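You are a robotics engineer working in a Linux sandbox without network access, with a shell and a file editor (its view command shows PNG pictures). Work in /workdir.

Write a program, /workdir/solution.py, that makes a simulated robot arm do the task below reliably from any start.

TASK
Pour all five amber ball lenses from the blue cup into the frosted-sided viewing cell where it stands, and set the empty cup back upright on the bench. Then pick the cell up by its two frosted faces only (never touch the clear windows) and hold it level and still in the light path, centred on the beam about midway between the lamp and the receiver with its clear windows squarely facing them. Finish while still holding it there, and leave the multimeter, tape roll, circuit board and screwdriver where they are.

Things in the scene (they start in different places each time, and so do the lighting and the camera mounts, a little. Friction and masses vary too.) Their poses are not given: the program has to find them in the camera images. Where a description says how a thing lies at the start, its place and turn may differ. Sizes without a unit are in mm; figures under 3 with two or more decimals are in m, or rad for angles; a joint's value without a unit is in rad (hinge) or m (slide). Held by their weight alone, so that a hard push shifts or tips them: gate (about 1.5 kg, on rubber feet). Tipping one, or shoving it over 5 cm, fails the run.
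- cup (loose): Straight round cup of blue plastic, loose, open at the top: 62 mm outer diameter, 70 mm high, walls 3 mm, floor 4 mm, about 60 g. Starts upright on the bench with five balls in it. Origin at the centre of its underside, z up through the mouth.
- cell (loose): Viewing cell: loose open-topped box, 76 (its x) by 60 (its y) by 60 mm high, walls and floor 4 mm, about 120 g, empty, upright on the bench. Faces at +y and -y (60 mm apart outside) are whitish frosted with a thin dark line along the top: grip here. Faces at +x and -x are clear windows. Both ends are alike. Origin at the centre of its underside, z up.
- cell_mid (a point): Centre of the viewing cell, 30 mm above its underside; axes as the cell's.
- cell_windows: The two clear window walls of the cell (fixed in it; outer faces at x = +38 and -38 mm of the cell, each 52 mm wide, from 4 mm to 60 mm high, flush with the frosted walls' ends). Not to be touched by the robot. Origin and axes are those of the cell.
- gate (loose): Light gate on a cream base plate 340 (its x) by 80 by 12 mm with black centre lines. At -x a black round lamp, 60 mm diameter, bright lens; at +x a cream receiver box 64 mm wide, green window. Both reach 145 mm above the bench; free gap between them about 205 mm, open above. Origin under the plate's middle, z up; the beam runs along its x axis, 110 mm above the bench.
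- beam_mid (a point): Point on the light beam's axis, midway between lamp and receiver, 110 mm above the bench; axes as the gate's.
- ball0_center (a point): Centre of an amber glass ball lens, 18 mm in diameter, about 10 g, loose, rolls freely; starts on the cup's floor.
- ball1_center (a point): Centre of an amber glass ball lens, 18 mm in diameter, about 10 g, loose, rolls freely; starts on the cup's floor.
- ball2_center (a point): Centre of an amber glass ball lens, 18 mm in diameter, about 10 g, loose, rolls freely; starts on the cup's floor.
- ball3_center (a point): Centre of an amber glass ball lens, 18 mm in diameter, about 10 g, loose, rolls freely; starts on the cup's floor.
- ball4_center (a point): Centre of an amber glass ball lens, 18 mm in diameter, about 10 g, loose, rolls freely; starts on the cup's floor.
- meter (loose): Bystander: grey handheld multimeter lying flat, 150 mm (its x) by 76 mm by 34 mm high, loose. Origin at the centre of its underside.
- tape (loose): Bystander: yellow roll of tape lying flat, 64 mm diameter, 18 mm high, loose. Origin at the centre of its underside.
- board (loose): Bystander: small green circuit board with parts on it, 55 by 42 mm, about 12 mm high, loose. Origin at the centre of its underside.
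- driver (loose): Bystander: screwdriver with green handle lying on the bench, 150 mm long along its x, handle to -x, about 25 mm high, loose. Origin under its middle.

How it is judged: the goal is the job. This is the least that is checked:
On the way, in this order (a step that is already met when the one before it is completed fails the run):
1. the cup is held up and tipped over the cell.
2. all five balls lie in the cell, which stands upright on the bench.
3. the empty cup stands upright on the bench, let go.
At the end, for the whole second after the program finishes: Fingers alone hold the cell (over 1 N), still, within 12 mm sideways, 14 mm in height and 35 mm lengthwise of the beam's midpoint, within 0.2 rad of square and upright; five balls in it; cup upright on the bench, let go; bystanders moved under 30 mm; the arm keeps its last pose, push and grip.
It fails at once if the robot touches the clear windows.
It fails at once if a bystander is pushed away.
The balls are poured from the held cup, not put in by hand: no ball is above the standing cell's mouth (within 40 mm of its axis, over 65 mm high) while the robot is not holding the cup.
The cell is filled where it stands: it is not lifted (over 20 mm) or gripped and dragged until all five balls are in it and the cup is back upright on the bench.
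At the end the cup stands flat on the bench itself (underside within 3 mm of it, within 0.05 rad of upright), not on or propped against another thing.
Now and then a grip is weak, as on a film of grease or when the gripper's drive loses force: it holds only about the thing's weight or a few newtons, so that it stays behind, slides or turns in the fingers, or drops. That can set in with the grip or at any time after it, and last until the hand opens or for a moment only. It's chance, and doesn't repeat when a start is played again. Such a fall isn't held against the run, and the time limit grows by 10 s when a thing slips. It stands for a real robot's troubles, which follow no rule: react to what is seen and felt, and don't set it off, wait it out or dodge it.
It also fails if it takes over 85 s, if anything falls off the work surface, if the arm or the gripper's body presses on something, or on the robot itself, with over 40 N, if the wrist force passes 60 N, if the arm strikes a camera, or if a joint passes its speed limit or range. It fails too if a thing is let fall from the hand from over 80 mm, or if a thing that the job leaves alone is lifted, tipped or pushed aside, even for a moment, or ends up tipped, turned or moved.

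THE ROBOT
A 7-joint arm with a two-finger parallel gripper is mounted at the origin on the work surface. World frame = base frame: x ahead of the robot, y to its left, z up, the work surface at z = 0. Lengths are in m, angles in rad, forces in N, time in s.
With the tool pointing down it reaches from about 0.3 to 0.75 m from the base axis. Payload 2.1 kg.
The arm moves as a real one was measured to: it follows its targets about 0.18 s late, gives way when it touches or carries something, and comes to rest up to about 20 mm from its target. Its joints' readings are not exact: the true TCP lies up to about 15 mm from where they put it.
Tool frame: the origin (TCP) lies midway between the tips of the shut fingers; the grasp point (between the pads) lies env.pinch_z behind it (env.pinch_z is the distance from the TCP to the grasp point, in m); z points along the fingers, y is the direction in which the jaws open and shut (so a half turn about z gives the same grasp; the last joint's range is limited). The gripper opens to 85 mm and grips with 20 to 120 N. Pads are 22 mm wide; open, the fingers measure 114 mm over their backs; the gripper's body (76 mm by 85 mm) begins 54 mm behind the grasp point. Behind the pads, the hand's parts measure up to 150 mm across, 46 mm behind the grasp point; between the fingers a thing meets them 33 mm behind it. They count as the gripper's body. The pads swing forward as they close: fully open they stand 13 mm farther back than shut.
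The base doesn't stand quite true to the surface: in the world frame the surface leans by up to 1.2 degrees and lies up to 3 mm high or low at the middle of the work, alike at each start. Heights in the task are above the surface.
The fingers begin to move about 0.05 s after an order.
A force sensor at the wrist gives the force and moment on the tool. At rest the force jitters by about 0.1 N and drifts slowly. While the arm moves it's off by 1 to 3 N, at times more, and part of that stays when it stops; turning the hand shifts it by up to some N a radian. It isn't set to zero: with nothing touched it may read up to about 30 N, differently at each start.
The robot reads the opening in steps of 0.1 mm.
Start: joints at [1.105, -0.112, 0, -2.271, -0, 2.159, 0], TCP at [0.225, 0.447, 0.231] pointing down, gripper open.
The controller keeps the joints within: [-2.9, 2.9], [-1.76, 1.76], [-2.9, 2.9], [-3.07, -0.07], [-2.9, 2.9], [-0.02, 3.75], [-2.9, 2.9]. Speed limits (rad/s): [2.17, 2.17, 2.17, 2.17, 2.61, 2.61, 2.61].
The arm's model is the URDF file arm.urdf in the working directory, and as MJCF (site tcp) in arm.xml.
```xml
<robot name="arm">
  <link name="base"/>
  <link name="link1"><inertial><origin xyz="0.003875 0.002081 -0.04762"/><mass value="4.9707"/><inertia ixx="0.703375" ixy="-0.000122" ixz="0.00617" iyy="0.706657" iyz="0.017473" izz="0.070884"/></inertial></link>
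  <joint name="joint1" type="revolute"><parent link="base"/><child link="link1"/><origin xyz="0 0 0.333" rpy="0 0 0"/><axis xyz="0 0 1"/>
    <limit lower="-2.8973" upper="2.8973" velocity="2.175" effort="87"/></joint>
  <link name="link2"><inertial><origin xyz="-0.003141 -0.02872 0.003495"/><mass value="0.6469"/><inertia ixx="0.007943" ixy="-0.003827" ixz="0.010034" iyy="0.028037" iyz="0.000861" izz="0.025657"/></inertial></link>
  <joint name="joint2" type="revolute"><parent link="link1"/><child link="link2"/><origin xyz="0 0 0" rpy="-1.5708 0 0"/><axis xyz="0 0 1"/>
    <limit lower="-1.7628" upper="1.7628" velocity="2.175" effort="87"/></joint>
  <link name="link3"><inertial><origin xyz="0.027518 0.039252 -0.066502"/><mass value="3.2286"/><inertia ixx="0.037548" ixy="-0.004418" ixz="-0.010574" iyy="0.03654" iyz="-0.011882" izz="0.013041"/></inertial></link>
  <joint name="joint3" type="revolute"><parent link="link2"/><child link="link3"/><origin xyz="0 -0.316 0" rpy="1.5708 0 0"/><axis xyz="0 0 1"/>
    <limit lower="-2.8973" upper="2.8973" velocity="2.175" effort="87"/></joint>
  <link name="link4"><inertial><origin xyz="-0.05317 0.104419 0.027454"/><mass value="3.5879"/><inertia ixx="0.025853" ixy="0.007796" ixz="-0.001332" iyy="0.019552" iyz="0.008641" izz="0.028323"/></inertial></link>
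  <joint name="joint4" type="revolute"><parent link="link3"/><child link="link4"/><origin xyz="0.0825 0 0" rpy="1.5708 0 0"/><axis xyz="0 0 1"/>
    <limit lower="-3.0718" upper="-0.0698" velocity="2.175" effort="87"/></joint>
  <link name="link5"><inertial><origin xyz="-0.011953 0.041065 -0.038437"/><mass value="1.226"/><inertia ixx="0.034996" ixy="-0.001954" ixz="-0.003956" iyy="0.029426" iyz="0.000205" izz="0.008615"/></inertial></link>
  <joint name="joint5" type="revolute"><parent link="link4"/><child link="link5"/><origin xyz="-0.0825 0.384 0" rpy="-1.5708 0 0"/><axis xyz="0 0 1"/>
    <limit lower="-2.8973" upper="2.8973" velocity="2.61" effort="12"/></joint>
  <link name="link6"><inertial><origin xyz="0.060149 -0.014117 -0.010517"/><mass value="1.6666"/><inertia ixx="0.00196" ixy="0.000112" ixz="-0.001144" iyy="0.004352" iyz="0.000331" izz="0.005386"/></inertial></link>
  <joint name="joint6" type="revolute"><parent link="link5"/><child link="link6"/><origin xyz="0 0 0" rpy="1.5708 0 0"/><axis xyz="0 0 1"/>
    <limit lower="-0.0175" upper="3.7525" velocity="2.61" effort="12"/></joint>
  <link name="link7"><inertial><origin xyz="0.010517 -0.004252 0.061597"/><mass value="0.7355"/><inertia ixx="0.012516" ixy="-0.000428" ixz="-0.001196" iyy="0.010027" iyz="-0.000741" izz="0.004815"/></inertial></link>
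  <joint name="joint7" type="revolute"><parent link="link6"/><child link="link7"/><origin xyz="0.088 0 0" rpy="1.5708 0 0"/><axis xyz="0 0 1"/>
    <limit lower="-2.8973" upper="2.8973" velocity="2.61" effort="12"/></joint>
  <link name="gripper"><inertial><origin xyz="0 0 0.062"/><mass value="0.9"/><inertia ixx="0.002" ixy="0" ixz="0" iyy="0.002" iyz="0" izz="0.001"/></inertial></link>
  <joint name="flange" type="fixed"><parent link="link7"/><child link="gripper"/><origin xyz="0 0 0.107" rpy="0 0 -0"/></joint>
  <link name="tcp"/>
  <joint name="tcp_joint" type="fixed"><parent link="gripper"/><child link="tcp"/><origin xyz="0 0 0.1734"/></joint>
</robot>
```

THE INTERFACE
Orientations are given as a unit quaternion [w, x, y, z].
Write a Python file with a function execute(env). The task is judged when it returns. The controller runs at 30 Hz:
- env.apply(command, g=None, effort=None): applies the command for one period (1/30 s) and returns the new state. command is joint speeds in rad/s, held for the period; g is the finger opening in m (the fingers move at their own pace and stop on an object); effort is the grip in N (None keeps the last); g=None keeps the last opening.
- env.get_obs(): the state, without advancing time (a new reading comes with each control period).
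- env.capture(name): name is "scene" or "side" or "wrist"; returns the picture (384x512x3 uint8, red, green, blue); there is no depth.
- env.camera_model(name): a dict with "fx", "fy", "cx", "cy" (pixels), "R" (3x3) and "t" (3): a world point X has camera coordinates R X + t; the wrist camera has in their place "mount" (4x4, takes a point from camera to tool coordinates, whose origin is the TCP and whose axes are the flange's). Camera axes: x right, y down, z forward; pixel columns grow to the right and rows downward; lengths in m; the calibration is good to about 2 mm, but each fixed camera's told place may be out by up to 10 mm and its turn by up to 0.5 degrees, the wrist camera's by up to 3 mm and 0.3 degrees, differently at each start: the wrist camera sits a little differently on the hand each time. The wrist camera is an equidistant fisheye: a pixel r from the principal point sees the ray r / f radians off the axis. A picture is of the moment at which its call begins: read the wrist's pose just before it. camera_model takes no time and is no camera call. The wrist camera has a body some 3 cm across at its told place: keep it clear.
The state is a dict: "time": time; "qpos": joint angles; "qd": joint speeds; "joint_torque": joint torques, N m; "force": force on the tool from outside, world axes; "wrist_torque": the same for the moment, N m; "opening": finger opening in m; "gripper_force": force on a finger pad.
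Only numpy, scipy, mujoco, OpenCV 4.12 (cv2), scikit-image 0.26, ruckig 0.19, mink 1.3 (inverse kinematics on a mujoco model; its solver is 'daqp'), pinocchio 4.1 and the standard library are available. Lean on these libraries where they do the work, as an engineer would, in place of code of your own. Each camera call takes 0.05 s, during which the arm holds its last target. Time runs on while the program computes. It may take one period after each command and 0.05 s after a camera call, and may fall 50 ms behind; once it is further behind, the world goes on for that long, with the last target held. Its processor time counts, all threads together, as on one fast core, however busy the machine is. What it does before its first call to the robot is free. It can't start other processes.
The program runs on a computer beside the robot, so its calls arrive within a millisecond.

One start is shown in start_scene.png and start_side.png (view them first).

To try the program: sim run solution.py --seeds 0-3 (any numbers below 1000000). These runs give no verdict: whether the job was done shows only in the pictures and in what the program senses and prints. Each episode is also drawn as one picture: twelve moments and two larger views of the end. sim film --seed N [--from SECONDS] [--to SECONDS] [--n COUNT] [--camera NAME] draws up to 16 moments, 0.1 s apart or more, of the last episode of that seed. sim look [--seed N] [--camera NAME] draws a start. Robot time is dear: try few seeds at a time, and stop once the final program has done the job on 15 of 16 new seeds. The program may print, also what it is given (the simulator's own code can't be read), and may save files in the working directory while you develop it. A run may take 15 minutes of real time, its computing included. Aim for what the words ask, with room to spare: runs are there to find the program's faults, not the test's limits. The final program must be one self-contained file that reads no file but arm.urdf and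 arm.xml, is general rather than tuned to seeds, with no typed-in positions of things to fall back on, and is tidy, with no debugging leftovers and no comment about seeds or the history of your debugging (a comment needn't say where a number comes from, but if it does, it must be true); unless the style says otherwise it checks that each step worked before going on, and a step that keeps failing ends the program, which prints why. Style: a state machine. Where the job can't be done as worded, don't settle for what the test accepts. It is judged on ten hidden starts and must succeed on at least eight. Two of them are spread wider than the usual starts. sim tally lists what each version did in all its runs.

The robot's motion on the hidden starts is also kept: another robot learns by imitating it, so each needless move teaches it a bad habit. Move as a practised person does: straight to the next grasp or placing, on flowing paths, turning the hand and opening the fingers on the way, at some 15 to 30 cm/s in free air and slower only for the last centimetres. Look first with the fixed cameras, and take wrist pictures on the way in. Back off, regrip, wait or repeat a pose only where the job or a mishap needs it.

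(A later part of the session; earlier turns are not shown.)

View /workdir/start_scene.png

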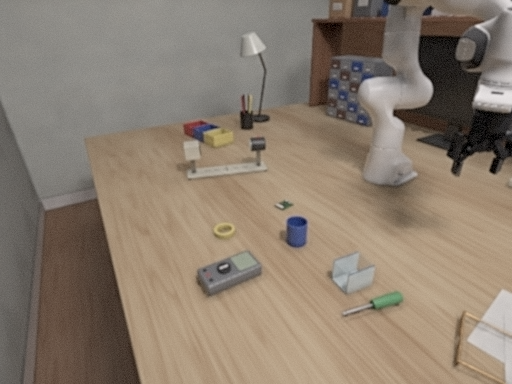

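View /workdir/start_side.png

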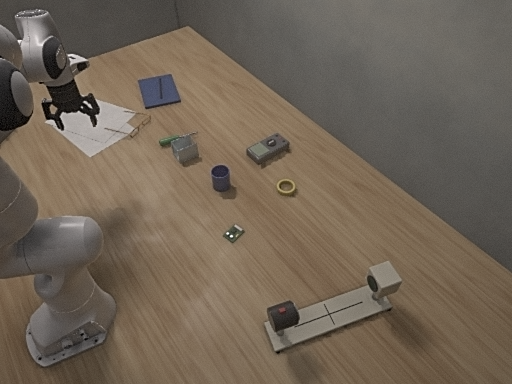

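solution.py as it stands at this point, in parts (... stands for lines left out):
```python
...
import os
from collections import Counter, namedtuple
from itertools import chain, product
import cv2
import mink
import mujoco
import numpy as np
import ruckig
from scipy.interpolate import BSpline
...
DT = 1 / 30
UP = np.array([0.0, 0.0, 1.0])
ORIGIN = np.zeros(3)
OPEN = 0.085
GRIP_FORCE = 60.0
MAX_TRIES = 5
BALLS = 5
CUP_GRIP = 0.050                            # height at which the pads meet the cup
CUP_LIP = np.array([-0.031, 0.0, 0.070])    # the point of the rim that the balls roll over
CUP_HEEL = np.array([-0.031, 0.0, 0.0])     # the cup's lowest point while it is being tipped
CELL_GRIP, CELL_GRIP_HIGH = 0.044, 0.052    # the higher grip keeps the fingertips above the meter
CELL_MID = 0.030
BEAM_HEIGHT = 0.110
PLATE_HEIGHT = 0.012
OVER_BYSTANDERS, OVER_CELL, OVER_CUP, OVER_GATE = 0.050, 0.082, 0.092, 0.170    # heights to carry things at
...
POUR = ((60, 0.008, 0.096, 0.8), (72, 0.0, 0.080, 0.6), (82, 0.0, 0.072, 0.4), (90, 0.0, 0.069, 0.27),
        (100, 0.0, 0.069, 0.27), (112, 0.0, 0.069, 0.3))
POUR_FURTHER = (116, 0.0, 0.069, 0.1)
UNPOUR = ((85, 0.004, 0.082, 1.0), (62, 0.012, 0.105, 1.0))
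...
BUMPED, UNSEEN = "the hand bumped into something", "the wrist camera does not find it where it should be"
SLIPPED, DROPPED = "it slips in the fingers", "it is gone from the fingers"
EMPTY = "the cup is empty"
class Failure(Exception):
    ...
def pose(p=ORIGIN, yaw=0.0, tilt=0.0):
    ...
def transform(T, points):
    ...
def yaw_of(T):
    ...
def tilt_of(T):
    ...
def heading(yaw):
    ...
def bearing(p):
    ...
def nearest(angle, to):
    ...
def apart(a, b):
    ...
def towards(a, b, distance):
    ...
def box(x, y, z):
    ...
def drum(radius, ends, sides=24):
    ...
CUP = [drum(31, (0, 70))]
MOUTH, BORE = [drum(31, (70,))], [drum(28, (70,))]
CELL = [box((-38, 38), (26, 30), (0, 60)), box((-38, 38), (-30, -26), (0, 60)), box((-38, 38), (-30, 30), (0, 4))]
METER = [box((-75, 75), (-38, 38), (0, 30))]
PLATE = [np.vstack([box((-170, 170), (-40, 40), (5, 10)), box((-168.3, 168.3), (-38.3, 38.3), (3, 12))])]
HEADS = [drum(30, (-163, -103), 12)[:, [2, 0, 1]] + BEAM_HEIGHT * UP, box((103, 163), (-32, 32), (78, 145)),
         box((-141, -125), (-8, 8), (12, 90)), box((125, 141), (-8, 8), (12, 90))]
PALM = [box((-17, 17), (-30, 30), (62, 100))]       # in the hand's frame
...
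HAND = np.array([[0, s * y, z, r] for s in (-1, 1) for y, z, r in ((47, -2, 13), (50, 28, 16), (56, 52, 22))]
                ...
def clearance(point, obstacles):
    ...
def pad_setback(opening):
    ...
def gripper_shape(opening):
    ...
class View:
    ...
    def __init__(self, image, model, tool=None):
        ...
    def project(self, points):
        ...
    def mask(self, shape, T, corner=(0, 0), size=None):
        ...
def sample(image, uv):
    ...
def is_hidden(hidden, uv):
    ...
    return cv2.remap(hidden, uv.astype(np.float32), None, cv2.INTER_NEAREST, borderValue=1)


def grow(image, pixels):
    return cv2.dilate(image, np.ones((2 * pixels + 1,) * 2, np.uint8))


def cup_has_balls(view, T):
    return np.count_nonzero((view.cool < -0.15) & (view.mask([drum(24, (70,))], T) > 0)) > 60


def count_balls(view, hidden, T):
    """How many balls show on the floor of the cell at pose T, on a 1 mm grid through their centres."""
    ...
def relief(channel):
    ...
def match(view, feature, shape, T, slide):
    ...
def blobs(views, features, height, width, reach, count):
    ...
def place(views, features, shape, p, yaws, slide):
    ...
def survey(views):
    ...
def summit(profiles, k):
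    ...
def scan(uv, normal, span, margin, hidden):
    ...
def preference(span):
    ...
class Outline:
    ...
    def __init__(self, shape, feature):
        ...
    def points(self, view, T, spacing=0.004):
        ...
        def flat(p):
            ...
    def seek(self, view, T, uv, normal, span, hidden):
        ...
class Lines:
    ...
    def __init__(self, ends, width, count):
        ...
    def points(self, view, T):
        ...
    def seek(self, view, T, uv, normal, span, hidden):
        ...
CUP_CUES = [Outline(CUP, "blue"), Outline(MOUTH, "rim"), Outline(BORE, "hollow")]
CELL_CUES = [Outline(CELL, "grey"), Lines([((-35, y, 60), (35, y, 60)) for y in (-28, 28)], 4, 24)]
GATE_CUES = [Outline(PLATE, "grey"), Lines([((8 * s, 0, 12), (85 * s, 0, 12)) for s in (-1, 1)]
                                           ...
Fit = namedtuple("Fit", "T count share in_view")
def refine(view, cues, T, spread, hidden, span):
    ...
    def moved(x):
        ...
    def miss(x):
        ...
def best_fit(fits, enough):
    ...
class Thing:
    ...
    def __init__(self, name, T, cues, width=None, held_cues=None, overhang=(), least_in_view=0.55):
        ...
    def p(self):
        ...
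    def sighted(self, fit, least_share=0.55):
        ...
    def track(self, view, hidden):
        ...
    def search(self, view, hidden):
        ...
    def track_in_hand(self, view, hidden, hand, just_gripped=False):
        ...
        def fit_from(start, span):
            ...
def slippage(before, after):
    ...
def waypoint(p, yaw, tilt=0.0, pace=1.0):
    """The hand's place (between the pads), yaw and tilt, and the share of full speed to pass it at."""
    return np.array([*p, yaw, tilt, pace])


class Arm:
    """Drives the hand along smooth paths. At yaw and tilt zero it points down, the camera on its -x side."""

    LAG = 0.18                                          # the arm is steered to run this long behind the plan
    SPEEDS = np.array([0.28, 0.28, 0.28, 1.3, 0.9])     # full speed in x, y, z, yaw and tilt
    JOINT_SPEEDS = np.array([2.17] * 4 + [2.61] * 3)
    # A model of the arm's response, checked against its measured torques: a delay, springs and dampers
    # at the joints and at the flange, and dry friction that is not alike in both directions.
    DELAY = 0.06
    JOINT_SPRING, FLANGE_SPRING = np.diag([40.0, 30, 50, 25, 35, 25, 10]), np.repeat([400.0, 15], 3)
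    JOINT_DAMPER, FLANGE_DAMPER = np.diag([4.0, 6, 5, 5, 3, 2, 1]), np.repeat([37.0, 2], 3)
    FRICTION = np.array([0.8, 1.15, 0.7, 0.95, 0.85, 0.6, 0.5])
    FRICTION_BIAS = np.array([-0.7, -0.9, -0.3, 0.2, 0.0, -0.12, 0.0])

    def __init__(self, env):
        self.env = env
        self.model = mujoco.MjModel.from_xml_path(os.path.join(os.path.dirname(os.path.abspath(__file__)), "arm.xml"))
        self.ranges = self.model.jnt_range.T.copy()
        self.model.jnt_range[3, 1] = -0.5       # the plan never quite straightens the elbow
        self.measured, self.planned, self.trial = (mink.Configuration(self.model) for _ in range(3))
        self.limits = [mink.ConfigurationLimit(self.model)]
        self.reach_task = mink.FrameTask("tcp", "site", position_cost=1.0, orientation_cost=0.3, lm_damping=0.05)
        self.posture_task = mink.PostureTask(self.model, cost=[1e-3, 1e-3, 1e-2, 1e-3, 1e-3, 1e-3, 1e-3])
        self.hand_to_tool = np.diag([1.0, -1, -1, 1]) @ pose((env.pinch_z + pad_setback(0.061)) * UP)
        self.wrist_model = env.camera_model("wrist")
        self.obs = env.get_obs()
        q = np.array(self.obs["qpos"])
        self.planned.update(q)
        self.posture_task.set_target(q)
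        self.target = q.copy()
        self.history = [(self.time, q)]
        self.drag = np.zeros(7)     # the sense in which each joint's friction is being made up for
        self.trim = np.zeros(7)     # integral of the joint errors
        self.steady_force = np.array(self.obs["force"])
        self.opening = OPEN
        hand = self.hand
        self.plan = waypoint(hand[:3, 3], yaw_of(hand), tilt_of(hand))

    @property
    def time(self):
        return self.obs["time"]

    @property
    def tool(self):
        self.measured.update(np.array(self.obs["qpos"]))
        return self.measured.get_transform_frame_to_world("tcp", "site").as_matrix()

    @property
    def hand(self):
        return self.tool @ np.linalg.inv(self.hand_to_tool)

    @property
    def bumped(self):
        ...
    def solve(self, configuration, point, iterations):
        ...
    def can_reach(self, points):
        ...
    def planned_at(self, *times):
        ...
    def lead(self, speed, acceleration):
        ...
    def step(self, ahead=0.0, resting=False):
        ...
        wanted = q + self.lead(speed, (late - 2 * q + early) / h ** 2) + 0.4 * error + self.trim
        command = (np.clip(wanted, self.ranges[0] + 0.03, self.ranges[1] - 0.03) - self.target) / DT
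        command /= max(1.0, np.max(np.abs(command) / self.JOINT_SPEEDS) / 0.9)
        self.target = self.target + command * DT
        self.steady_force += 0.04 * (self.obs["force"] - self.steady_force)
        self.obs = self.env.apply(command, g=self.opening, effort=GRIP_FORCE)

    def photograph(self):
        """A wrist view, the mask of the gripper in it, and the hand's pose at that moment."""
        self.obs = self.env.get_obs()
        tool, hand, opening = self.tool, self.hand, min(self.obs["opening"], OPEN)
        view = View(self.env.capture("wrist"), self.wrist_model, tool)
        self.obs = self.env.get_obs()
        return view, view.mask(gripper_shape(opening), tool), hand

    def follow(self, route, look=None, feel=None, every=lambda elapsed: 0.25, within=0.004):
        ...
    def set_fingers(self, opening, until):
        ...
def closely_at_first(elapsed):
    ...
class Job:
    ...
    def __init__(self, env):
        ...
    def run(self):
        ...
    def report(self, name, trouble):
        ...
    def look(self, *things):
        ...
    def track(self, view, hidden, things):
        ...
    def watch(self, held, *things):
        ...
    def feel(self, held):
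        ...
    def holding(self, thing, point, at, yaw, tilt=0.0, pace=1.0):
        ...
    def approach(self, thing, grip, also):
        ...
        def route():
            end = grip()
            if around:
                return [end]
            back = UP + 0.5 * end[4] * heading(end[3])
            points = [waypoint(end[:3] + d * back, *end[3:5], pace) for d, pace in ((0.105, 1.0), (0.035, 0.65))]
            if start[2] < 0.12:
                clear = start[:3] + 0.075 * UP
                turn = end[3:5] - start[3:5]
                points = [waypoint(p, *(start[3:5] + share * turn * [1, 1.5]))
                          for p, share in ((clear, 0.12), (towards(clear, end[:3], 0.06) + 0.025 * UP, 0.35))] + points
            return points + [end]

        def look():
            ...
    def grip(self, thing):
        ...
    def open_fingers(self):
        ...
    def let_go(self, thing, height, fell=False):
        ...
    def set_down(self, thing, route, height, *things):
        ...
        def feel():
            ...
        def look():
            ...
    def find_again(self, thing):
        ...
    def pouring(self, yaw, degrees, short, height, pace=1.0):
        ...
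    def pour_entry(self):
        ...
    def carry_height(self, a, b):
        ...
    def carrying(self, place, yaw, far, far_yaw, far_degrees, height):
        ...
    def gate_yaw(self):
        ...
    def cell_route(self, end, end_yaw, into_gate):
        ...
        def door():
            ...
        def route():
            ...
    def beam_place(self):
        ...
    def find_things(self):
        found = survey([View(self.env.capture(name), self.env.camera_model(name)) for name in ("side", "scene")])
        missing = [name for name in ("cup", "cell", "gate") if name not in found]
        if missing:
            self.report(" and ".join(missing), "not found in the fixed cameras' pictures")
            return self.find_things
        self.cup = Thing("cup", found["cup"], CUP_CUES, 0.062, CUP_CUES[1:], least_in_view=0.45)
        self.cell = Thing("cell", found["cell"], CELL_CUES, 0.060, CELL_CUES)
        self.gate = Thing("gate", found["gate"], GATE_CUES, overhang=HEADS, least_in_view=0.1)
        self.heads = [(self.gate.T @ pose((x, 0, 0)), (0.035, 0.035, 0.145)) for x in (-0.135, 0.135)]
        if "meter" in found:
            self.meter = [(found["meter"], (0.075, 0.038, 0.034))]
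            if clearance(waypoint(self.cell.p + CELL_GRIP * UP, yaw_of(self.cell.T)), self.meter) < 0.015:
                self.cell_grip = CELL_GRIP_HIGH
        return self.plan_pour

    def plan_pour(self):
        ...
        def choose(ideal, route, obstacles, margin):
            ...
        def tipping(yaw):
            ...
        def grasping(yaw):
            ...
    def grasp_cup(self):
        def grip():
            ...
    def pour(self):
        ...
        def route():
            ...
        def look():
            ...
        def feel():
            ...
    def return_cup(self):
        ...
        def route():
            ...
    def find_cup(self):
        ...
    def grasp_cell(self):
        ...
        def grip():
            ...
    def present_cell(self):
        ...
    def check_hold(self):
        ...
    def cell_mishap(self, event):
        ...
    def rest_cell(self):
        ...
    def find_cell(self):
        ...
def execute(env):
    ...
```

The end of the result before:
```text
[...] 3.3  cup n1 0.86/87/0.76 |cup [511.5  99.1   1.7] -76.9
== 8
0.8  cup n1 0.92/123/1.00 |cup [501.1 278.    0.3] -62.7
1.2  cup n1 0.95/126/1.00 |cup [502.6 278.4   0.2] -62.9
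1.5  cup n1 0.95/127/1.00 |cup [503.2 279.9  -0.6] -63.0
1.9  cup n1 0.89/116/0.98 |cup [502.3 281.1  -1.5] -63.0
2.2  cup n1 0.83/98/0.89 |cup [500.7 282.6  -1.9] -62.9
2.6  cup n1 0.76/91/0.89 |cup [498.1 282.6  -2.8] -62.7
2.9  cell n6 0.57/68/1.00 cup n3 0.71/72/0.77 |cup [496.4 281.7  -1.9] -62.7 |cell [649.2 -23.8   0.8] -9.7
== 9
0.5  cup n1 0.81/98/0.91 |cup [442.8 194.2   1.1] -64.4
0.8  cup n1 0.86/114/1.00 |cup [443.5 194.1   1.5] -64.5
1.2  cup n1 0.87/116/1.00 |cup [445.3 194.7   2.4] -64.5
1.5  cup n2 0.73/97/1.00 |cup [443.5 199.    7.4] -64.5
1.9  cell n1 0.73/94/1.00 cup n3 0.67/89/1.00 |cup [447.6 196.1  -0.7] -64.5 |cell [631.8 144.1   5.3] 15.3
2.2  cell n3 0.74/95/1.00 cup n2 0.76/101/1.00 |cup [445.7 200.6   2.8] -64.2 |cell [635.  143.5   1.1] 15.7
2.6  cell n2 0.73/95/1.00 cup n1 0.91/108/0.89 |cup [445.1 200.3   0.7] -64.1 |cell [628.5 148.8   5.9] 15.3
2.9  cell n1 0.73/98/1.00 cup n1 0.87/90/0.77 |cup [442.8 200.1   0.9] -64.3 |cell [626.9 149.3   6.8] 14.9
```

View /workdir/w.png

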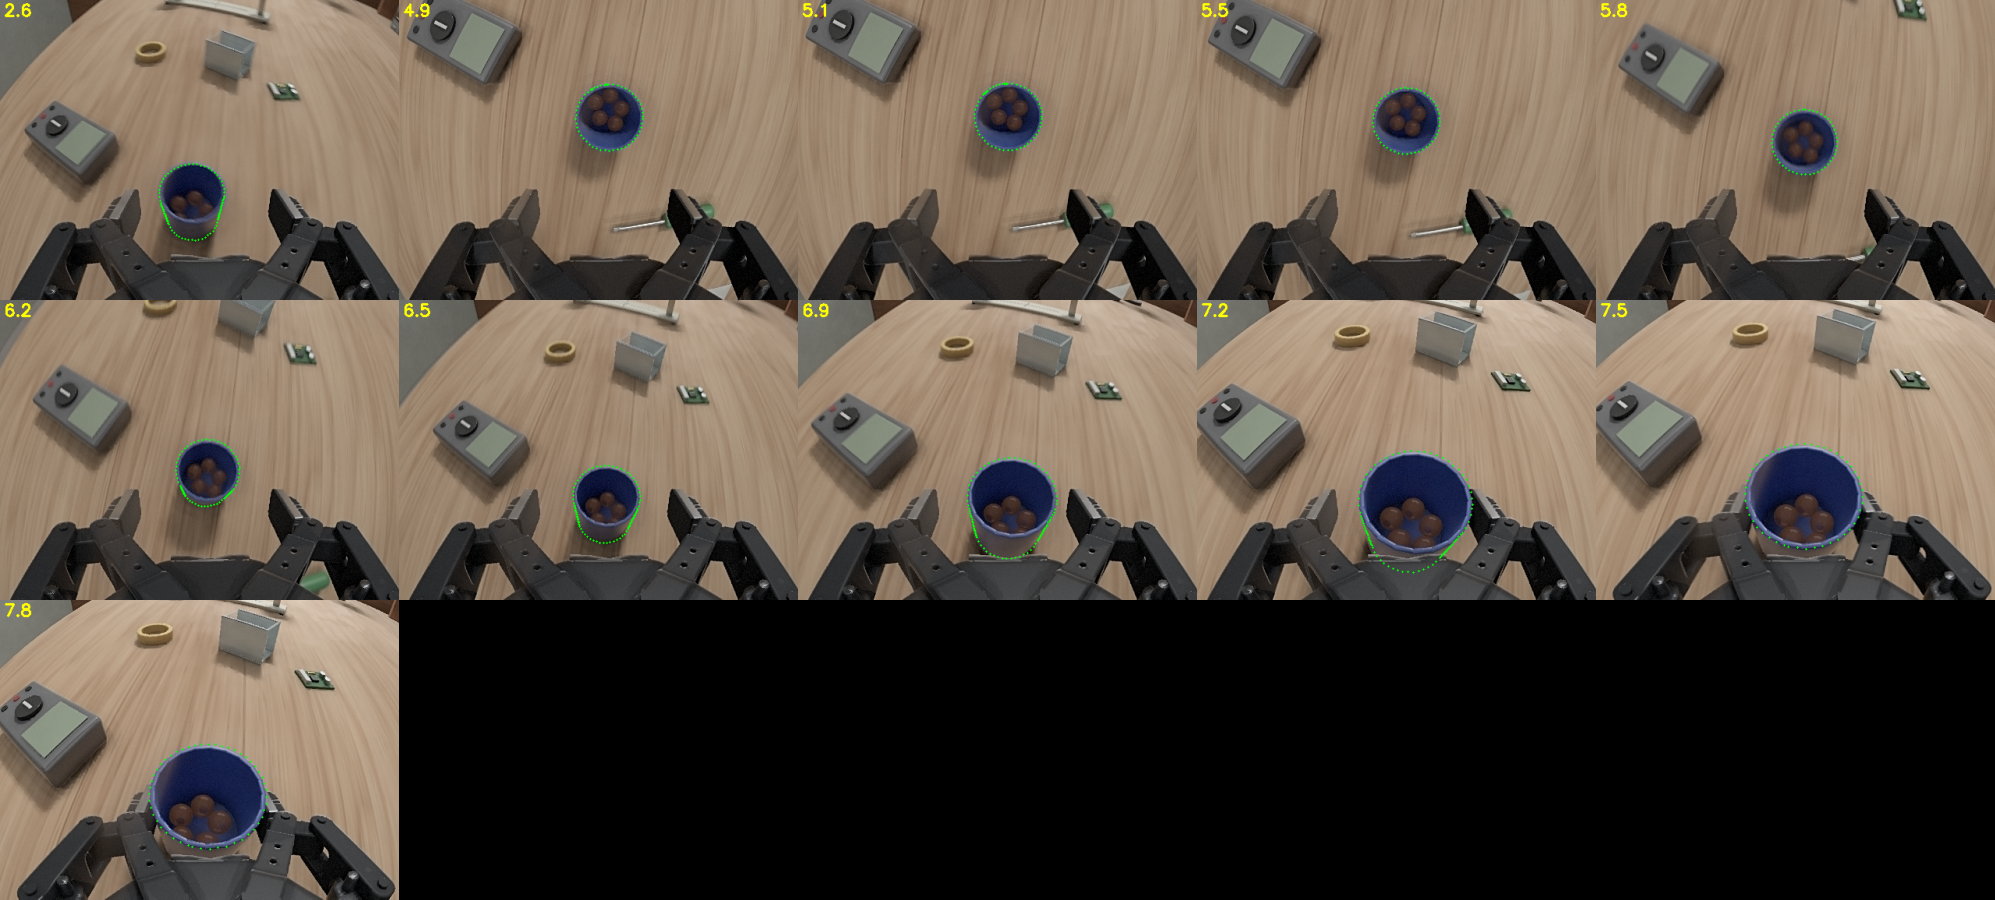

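```bash
cd /workdir && cat > tau.py <<'P'
import pickle,numpy as np,mujoco,solution as S
np.set_printoptions(precision=1,suppress=True,linewidth=170)
m=mujoco.MjModel.from_xml_path('arm.xml');d=mujoco.MjData(m)
def fk(q):
    d.qpos[:]=q;mujoco.mj_kinematics(m,d);T=np.eye(4);T[:3,3]=d.site_xpos[0];T[:3,:3]=d.site_xmat[0].reshape(3,3);return T
seqs={}
for s in [4,5,6,7,8,9,10,11,13,14,15,16,17,18,19]:
    R=pickle.load(open('data/run%d.pkl'%s,'rb'));ph=0;prev=False
    for x in R['pics']:
        held=any(e[0]=='track_in_hand' for e in x['ev'])
        if held and not prev: ph+=1
        prev=held
        for nm,n,r,pre,T,h in x['ev']:
            if nm=='track' and r:
                q=np.array(x['o']['qpos']);qd=np.array(x['o']['qd'])
                c=S.transform(T,np.array([0,0,.04 if n!='gate' else 0]))
                v=(S.transform(fk(q+qd*.01)@np.linalg.inv(fk(q)),c)-c)/.01
                eye=(x['tool']@np.array(x['m']['mount']))[:3,3];ray=(c-eye);dist=np.linalg.norm(ray);ray/=dist
                seqs.setdefault((s,n,ph if n=='cup' else 0),[]).append((c,v,ray,dist,x['tool'],x['o']['time']))
def fit(keys):
    A=[];b=[]
    for k in keys:
        z=seqs[k]
        if len(z)<3: continue
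        W=[np.eye(3)-.7*np.outer(e[2],e[2]) for e in z]
        M=np.vstack(W);P=np.eye(len(M))-M@np.linalg.pinv(M)
        A.append(P@np.concatenate([w@e[1] for w,e in zip(W,z)]));b.append(P@np.concatenate([w@e[0] for w,e in zip(W,z)]))
    if not A: return
    A=np.concatenate(A);b=np.concatenate(b);t=A@b/(A@A);return '%.1f ms rms %.2f->%.2f'%(1000*t,1000*b.std(),1000*(b-t*A).std())
for n in('cup','cell','gate'): print(n,fit([k for k in seqs if k[1]==n]))
for s in sorted({k[0] for k in seqs}): print(s,[fit([k for k in seqs if k[0]==s and k[1]==n]) for n in ('cup','cell','gate')])
for k in [(19,'cup',0),(16,'cup',0),(8,'cup',0),(19,'cell',0)]:
    print(k)
    for e in seqs[k]: print('%.2f'%e[5],1000*e[0],1000*e[1],1000*(e[0]-.02*e[1]),'%.2f'%e[3])
P
python tau.py
```

```text
cup 14.2 ms rms 1.69->1.47
cell 0.3 ms rms 13.81->13.81
gate 9.8 ms rms 1.37->1.26
4 ['3.2 ms rms 1.39->1.38', '0.6 ms rms 1.40->1.40', '14.2 ms rms 1.71->1.57']
5 ['16.8 ms rms 1.54->1.13', '2.6 ms rms 1.48->1.47', '2.6 ms rms 1.13->1.11']
6 ['20.3 ms rms 1.71->1.16', '2.9 ms rms 2.27->2.26', '7.6 ms rms 1.36->1.26']
7 ['0.1 ms rms 1.20->1.20', '9.7 ms rms 2.17->2.08', '8.9 ms rms 0.85->0.69']
8 ['24.1 ms rms 1.72->1.12', '10.5 ms rms 2.20->2.12', '18.2 ms rms 1.49->1.13']
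9 ['12.3 ms rms 1.51->1.34', '12.5 ms rms 2.46->2.38', '8.8 ms rms 1.22->1.07']
10 ['-3.4 ms rms 1.23->1.21', '2.1 ms rms 2.13->2.13', '7.2 ms rms 0.76->0.64']
11 ['28.7 ms rms 1.81->0.85', '12.6 ms rms 1.95->1.86', '26.3 ms rms 2.08->1.81']
13 ['9.9 ms rms 1.63->1.54', '2.7 ms rms 1.91->1.91', '-6.6 ms rms 0.88->0.81']
14 ['11.0 ms rms 1.25->1.06', '5.3 ms rms 2.63->2.62', '8.0 ms rms 1.40->1.33']
15 ['36.2 ms rms 2.57->1.45', '-301.0 ms rms 62.96->62.15', '23.5 ms rms 1.43->0.71']
16 ['-0.1 ms rms 2.30->2.30', '-5.7 ms rms 2.35->2.32', '0.9 ms rms 0.58->0.58']
17 ['17.7 ms rms 1.35->0.98', '2.9 ms rms 1.71->1.71', '-0.5 ms rms 0.68->0.68']
18 ['23.6 ms rms 1.73->0.83', '13.3 ms rms 2.33->2.24', '9.7 ms rms 2.06->1.97']
19 ['24.9 ms rms 1.72->1.17', '17.0 ms rms 1.93->1.79', '11.3 ms rms 1.06->0.75']
(19, 'cup', 0)
1.88 [588.7 287.2  40.5] [212.3 -84.3 -20.8] [584.4 288.9  40.9] 0.35
2.23 [587.7 287.9  38.3] [ 264.2 -118.7  -31.9] [582.4 290.3  38.9] 0.30
2.58 [583.4 290.2  38.2] [ 183.9 -118.5  -93.5] [579.7 292.6  40.1] 0.25
5.12 [579.5 288.9  46.8] [-1.3  0.3 -0.7] [579.5 288.9  46.9] 0.24
5.47 [579.7 288.5  47.4] [  5.7 -34.6   8.3] [579.6 289.2  47.3] 0.24
5.82 [580.  288.8  49.4] [ 17.8 -98.4  33.4] [579.7 290.8  48.8] 0.25
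6.17 [580.3 290.3  49.7] [ 13.2 -99.   17. ] [580.1 292.3  49.3] 0.25
6.52 [580.4 291.6  49. ] [  7.9 -98.  -65.1] [580.3 293.5  50.3] 0.24
6.87 [578.8 290.2  43.9] [  10.9  -68.7 -170.9] [578.6 291.6  47.3] 0.19
7.22 [577.6 291.1  45.5] [ -7.2  -3.5 -31.4] [577.7 291.1  46.2] 0.15
(16, 'cup', 0)
2.58 [698.5  76.4  40.6] [ 227.7 -139.8    4.8] [693.9  79.2  40.5] 0.34
2.93 [697.1  77.2  38.9] [ 239.7 -165.   -24.3] [692.4  80.5  39.4] 0.29
3.28 [694.2  77.9  36. ] [ 128.5 -142.1 -124.3] [691.6  80.8  38.5] 0.24
3.63 [691.1  81.1  45.4] [  -4.1  -47.3 -137. ] [691.2  82.   48.1] 0.16
3.98 [690.5  81.   45.4] [ 0.5 -0.8 12. ] [690.5  81.   45.2] 0.14
(8, 'cup', 0)
0.83 [501.1 277.9  40.3] [ 80.5 -33.4 -14.8] [499.5 278.6  40.6] 0.45
1.18 [502.7 278.3  40.2] [192.3 -86.1 -26.1] [498.8 280.   40.7] 0.41
1.53 [503.2 279.8  39.4] [ 198.9 -112.3  -21.3] [499.2 282.   39.8] 0.36
1.88 [502.3 281.   38.5] [ 197.9 -118.5  -24. ] [498.3 283.3  39. ] 0.32
2.23 [500.5 282.5  38.1] [ 180.5 -122.5  -53.2] [496.9 284.9  39.1] 0.27
2.58 [498.  282.6  37.2] [  72.5  -94.  -162.4] [496.6 284.5  40.5] 0.22
2.93 [496.4 281.8  38.1] [ -5.1 -43.8 -92.6] [496.5 282.7  39.9] 0.16
(19, 'cell', 0)
8.63 [548.7 -22.4  36.2] [-158.6 -165.7 -135.5] [551.9 -19.1  38.9] 0.36
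8.92 [549.  -20.9  37.4] [ -87.6  -83.7 -134.6] [550.7 -19.2  40.1] 0.30
9.20 [550.  -16.5  42.6] [ -45.9 -103.3 -108. ] [550.9 -14.5  44.7] 0.25
9.48 [550.5 -19.8  44.5] [ -19.  -106.7  -59.2] [550.9 -17.7  45.7] 0.21
9.77 [551.1 -20.3  45.5] [  6.1 -20.  -33.5] [551.  -19.9  46.1] 0.19
10.05 [550.  -21.3  46.1] [  9.4  17.3 -47.9] [549.8 -21.7  47. ] 0.18
10.33 [549.2 -22.7  45.6] [  2.8   5.4 -49.7] [549.1 -22.8  46.6] 0.17
10.62 [548.  -23.7  45.7] [ -4.3  14.8 -27.3] [548.1 -24.   46.3] 0.15
10.90 [547.2 -24.4  45.4] [  2.8   6.8 -19.1] [547.1 -24.5  45.7] 0.15
11.18 [546.4 -24.9  45.3] [-0.8  5.  -9.8] [546.5 -25.   45.5] 0.14
11.47 [545.9 -25.1  44.8] [ 0.1  4.7 -6.1] [545.9 -25.2  45. ] 0.14
11.75 [545.4 -25.4  44.5] [ 0.4  6.4 -6.9] [545.4 -25.5  44.7] 0.14
12.03 [544.5 -25.9  44.2] [ 3.1  5.7 -4. ] [544.5 -26.   44.3] 0.14
12.32 [543.9 -25.9  43.8] [ 1.8  4.8 -5.1] [543.9 -26.   43.9] 0.13
12.57 [543.7 -25.9  43.6] [3.1 5.2 2.9] [543.7 -26.   43.5] 0.13
12.92 [544.  -25.9  44.1] [ 3.2  5.2 25. ] [544.  -26.   43.6] 0.14
13.27 [545.3 -25.9  45.5] [-13.4 -33.   53. ] [545.6 -25.2  44.4] 0.15
13.62 [548.1 -24.1  47.3] [  9.4 -17.8  84.3] [548.  -23.7  45.6] 0.17
13.97 [549.6 -22.3  46.7] [-10.5 -49.   32.7] [549.8 -21.3  46. ] 0.19
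14.32 [551.  -19.4  46.3] [11.6 70.3 50.2] [550.8 -20.8  45.3] 0.20
15.02 [551.  -15.6  43.1] [ 89.2  82.7 117.8] [549.2 -17.2  40.7] 0.30
15.37 [551.1 -20.6  37.6] [132.3 155.6 105.6] [548.4 -23.7  35.5] 0.36
18.68 [547.8 -27.4  39.1] [-104.6 -146.2  -19.4] [549.9 -24.5  39.5] 0.27
19.03 [547.8 -28.   42.5] [ -67.7 -180.3  -20.7] [549.1 -24.4  42.9] 0.25
19.38 [547.  -27.   44.4] [  -4.5 -133.6 -111.6] [547.1 -24.3  46.7] 0.22
19.73 [546.4 -25.   44.1] [  -4.6   15.4 -132.8] [546.5 -25.3  46.8] 0.16
20.08 [546.6 -25.2  45.4] [ 2.2  1.9 -9. ] [546.6 -25.2  45.6] 0.14
```

```bash
cd /workdir && cat > cal.py <<'P'
import pickle,numpy as np,cv2,solution as S
np.set_printoptions(precision=1,suppress=True,linewidth=170)
def off(v,z,x0,x1,lo,hi):
    y,x=np.meshgrid(np.arange(-80,80.1,.5),np.arange(x0,x1,1.))
    p=S.sample(v.rgb[...,0],v.project(np.dstack([x,y,np.full_like(x,z)])/1000))
    p=np.clip(p,lo,hi)
    r=cv2.matchTemplate(p,np.ascontiguousarray(p[:,::-1][:,20:-20]),cv2.TM_CCOEFF_NORMED)[0]
    return (r.argmax()-20)*.25,r.max(),p
ims=[];rows=[]
for s in [4,5,6,7,8,9,10,11,12,13,14,15,16,17,18,19]:
    R=pickle.load(open('data/run%d.pkl'%s,'rb'))
    W=[x for x in R['pics'] if x['n']=='wrist']
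    hy={}
    for x in W:
        for nm,n,r,pre,T,h in x['ev']:
            if nm=='track_in_hand' and r: hy.setdefault(n,[]).append(h[1,3]*1000)
    o=[]
    for x in W[:3]:
        v=S.View(x['im'],x['m'],np.eye(4));a,c,p=off(v,-30,-15,15,60,100);o+=[(float(a),round(float(c),2))]
    ims.append(cv2.resize((p-60)*6,None,fx=1,fy=2))
    print(s,{k:round(float(np.median(v)),1) for k,v in hy.items()},o)
cv2.imwrite('w.png',np.vstack(ims));print(np.array(x['m']['mount'])*1000)
P
python cal.py
```

View /workdir/w.png

```text
4 {'cup': -1.7, 'cell': -1.7} [(1.75, 0.85), (1.75, 0.78), (1.75, 0.91)]
5 {'cup': -0.9, 'cell': -1.2} [(1.5, 0.91), (1.5, 0.91), (1.25, 0.9)]
6 {'cup': -0.6, 'cell': -1.2} [(0.75, 0.81), (0.75, 0.77), (1.0, 0.86)]
7 {'cup': -2.8, 'cell': -2.7} [(2.5, 0.9), (2.5, 0.89), (2.75, 0.85)]
8 {'cup': -2.9, 'cell': -3.0} [(3.0, 0.91), (3.0, 0.9), (3.0, 0.83)]
9 {'cup': -0.3, 'cell': -0.9} [(0.75, 0.87), (0.75, 0.87), (0.75, 0.86)]
10 {'cup': -3.3, 'cell': -3.9} [(3.75, 0.92), (3.75, 0.92), (3.75, 0.91)]
11 {'cup': -1.0, 'cell': -1.0} [(1.5, 0.88), (1.5, 0.85), (1.5, 0.83)]
12 {'cup': -1.7, 'cell': -1.6} [(2.0, 0.89), (2.0, 0.89), (2.0, 0.87)]
13 {'cup': -0.0, 'cell': -0.3} [(0.25, 0.87), (0.25, 0.87), (0.25, 0.82)]
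14 {'cup': -0.9, 'cell': -0.9} [(1.0, 0.81), (1.0, 0.8), (1.0, 0.88)]
15 {'cup': -4.4, 'cell': -4.3} [(4.5, 0.93), (4.5, 0.93), (4.5, 0.93)]
16 {'cup': -1.7, 'cell': -2.8} [(2.5, 0.89), (2.5, 0.89), (2.5, 0.84)]
17 {'cup': -2.1, 'cell': -2.4} [(2.75, 0.9), (2.75, 0.9), (2.5, 0.86)]
18 {'cup': -1.2, 'cell': -1.5} [(1.5, 0.87), (1.5, 0.86), (1.5, 0.83)]
19 {'cup': -2.9, 'cell': -3.1} [(3.5, 0.88), (3.5, 0.89), (3.5, 0.85)]
[[    0.1   957.9   287.2   -72.8]
 [-1000.     -0.3     1.3     8.2]
 [    1.3  -287.2   957.9  -143.8]
 [    0.      0.      0.   1000. ]]
[ WARN:0@0.942] global loadsave.cpp:1063 imwrite_ Unsupported depth image for selected encoder is fallbacked to CV_8U.
```

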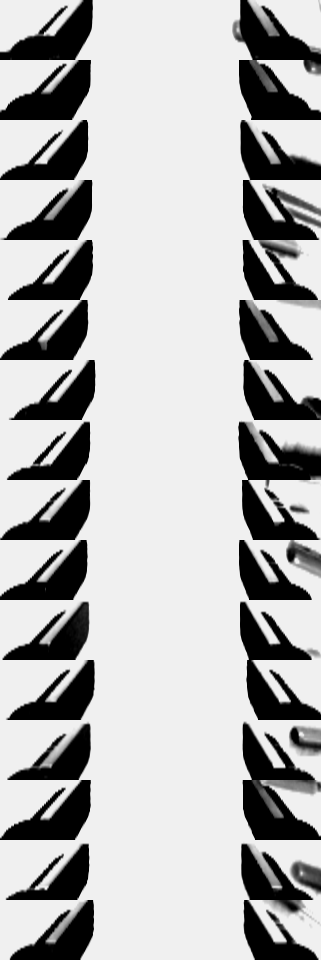

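```bash
cd /workdir && python - <<'P'
s=open('solution.py').read()
def r(a,b):
    global s
    assert s.count(a)==1,a
    s=s.replace(a,b)
r('''def cup_has_balls(''','''def finger_midline(view):
    """The y at which the open fingers' mirror plane appears, in a wrist view whose frame is the tool's."""
    y, x = np.meshgrid(np.arange(-80, 80.1, 0.5), np.arange(-15, 15))
    strip = np.clip(sample(view.rgb[..., 0], view.project(np.dstack([x, y, np.full_like(x, -30)]) / 1000)), 60, 100)
    _, score, _, (shift, _) = cv2.minMaxLoc(cv2.matchTemplate(strip, strip[:, -25:23:-1].copy(), cv2.TM_CCOEFF_NORMED))
    return 0.00025 * (shift - 24) if score > 0.6 else 0.0


def cup_has_balls(''')
r('''    SPEEDS = np.array([0.28''','''    PICTURE_LAG = 0.018                                 # a picture fits the joint readings of this long before
    SPEEDS = np.array([0.28''')
r('''    @property
    def tool(self):
        self.measured.update(np.array(self.obs["qpos"]))
        return self.measured.get_transform_frame_to_world("tcp", "site").as_matrix()

    @property
    def hand(self):
        return self.tool @ np.linalg.inv(self.hand_to_tool)
''','''    def tool(self, ago=0.0):
        self.measured.update(np.array(self.obs["qpos"]) - ago * np.array(self.obs["qd"]))
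        return self.measured.get_transform_frame_to_world("tcp", "site").as_matrix()

    @property
    def hand(self):
        return self.tool() @ np.linalg.inv(self.hand_to_tool)
''')
r('''    def photograph(self):''','''    def centre_camera(self):
        """Correct the wrist camera's told place sideways, by where it sees the open fingers."""
        offset = finger_midline(View(self.env.capture("wrist"), self.wrist_model, np.eye(4)))
        self.wrist_model = dict(self.wrist_model, mount=pose((0, -offset, 0)) @ self.wrist_model["mount"])

    def photograph(self):''')
r('''        tool, hand, opening = self.tool, self.hand, min(self.obs["opening"], OPEN)
''','''        tool, opening = self.tool(self.PICTURE_LAG), min(self.obs["opening"], OPEN)
''')
r("view.mask(gripper_shape(opening), tool), hand","view.mask(gripper_shape(opening), tool), tool @ np.linalg.inv(self.hand_to_tool)")
r('''        self.cup = Thing("cup"''','''        self.arm.centre_camera()
        self.cup = Thing("cup"''')
r("((0.105, 1.0), (0.035, 0.65))","((0.11, 1.0), (0.04, 0.55))")
open('solution.py','w').write(s)
h=open('harness.txt').read()
h=h.replace("m=s.e.camera_model(n),tool=s.job.arm.tool,","m=s.job.arm.wrist_model if n=='wrist' else s.e.camera_model(n),tool=s.job.arm.tool(Arm.PICTURE_LAG),")
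open('harness.txt','w').write(h)
import solution as S,pickle,numpy as np,glob
for n in (4,8,13,15,19):
    x=[x for x in pickle.load(open('data/run%d.pkl'%n,'rb'))['pics'] if x['n']=='wrist'][0]
    o=S.finger_midline(S.View(x['im'],x['m'],np.eye(4)));m=dict(x['m'],mount=S.pose((0,-o,0))@x['m']['mount'])
    print(n,o,S.finger_midline(S.View(x['im'],m,np.eye(4))))
P
python show.py 16 16.5 20.5
```

View /workdir/m.png

```text
4 0.00175 0.0
8 0.003 0.0
13 0.0005 0.0
15 0.0045000000000000005 0.0
19 0.0035 0.0
16.6  cell n1 0.83/118/0.85 |cell [470.4 253.1   8.8] 24.7
17.1  cell n7 0.68/53/0.46 |H True [ -0.7  -2.4 -45.4] -0.1
17.4  cell n1 0.81/64/0.47 |H True [ -0.7  -2.4 -45.4] -0.1
17.6  cell n1 0.87/69/0.47 |H True [ -0.7  -2.4 -45.4] -0.1
17.7  cell n1 0.83/70/0.50 |H True [  0.   -2.7 -50.8] -2.1
18.0  cell n1 0.90/151/1.00 |cell [471.3 251.2   8.5] 24.6
18.3  cell n1 0.87/144/1.00 cup n1 0.82/54/0.37 |cell [471.4 251.    8.5] 24.6
18.6  cell n1 0.81/136/1.00 cup n1 0.74/51/0.39 |cell [471.3 251.1   8.8] 24.8
19.0  cell n1 0.88/116/0.79 |cell [471.1 251.1   8.5] 24.8
19.4  cell n7 0.76/58/0.45 |H True [ -0.3  -2.8 -43.3] -0.2
19.6  cell n1 0.84/65/0.46 |H True [ -0.3  -2.8 -43.3] -0.2
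19.8  cell n1 0.86/66/0.46 |H True [ -0.3  -2.8 -43.3] -0.2
19.9  cell n1 0.86/66/0.46 |H True [ -0.3  -2.8 -43.3] -0.2
20.1  cell n1 0.86/66/0.46 |H True [ -0.3  -2.8 -43.3] -0.2
20.2  cell n1 0.83/65/0.46 |H True [ -0.3  -2.8 -43.3] -0.2
```

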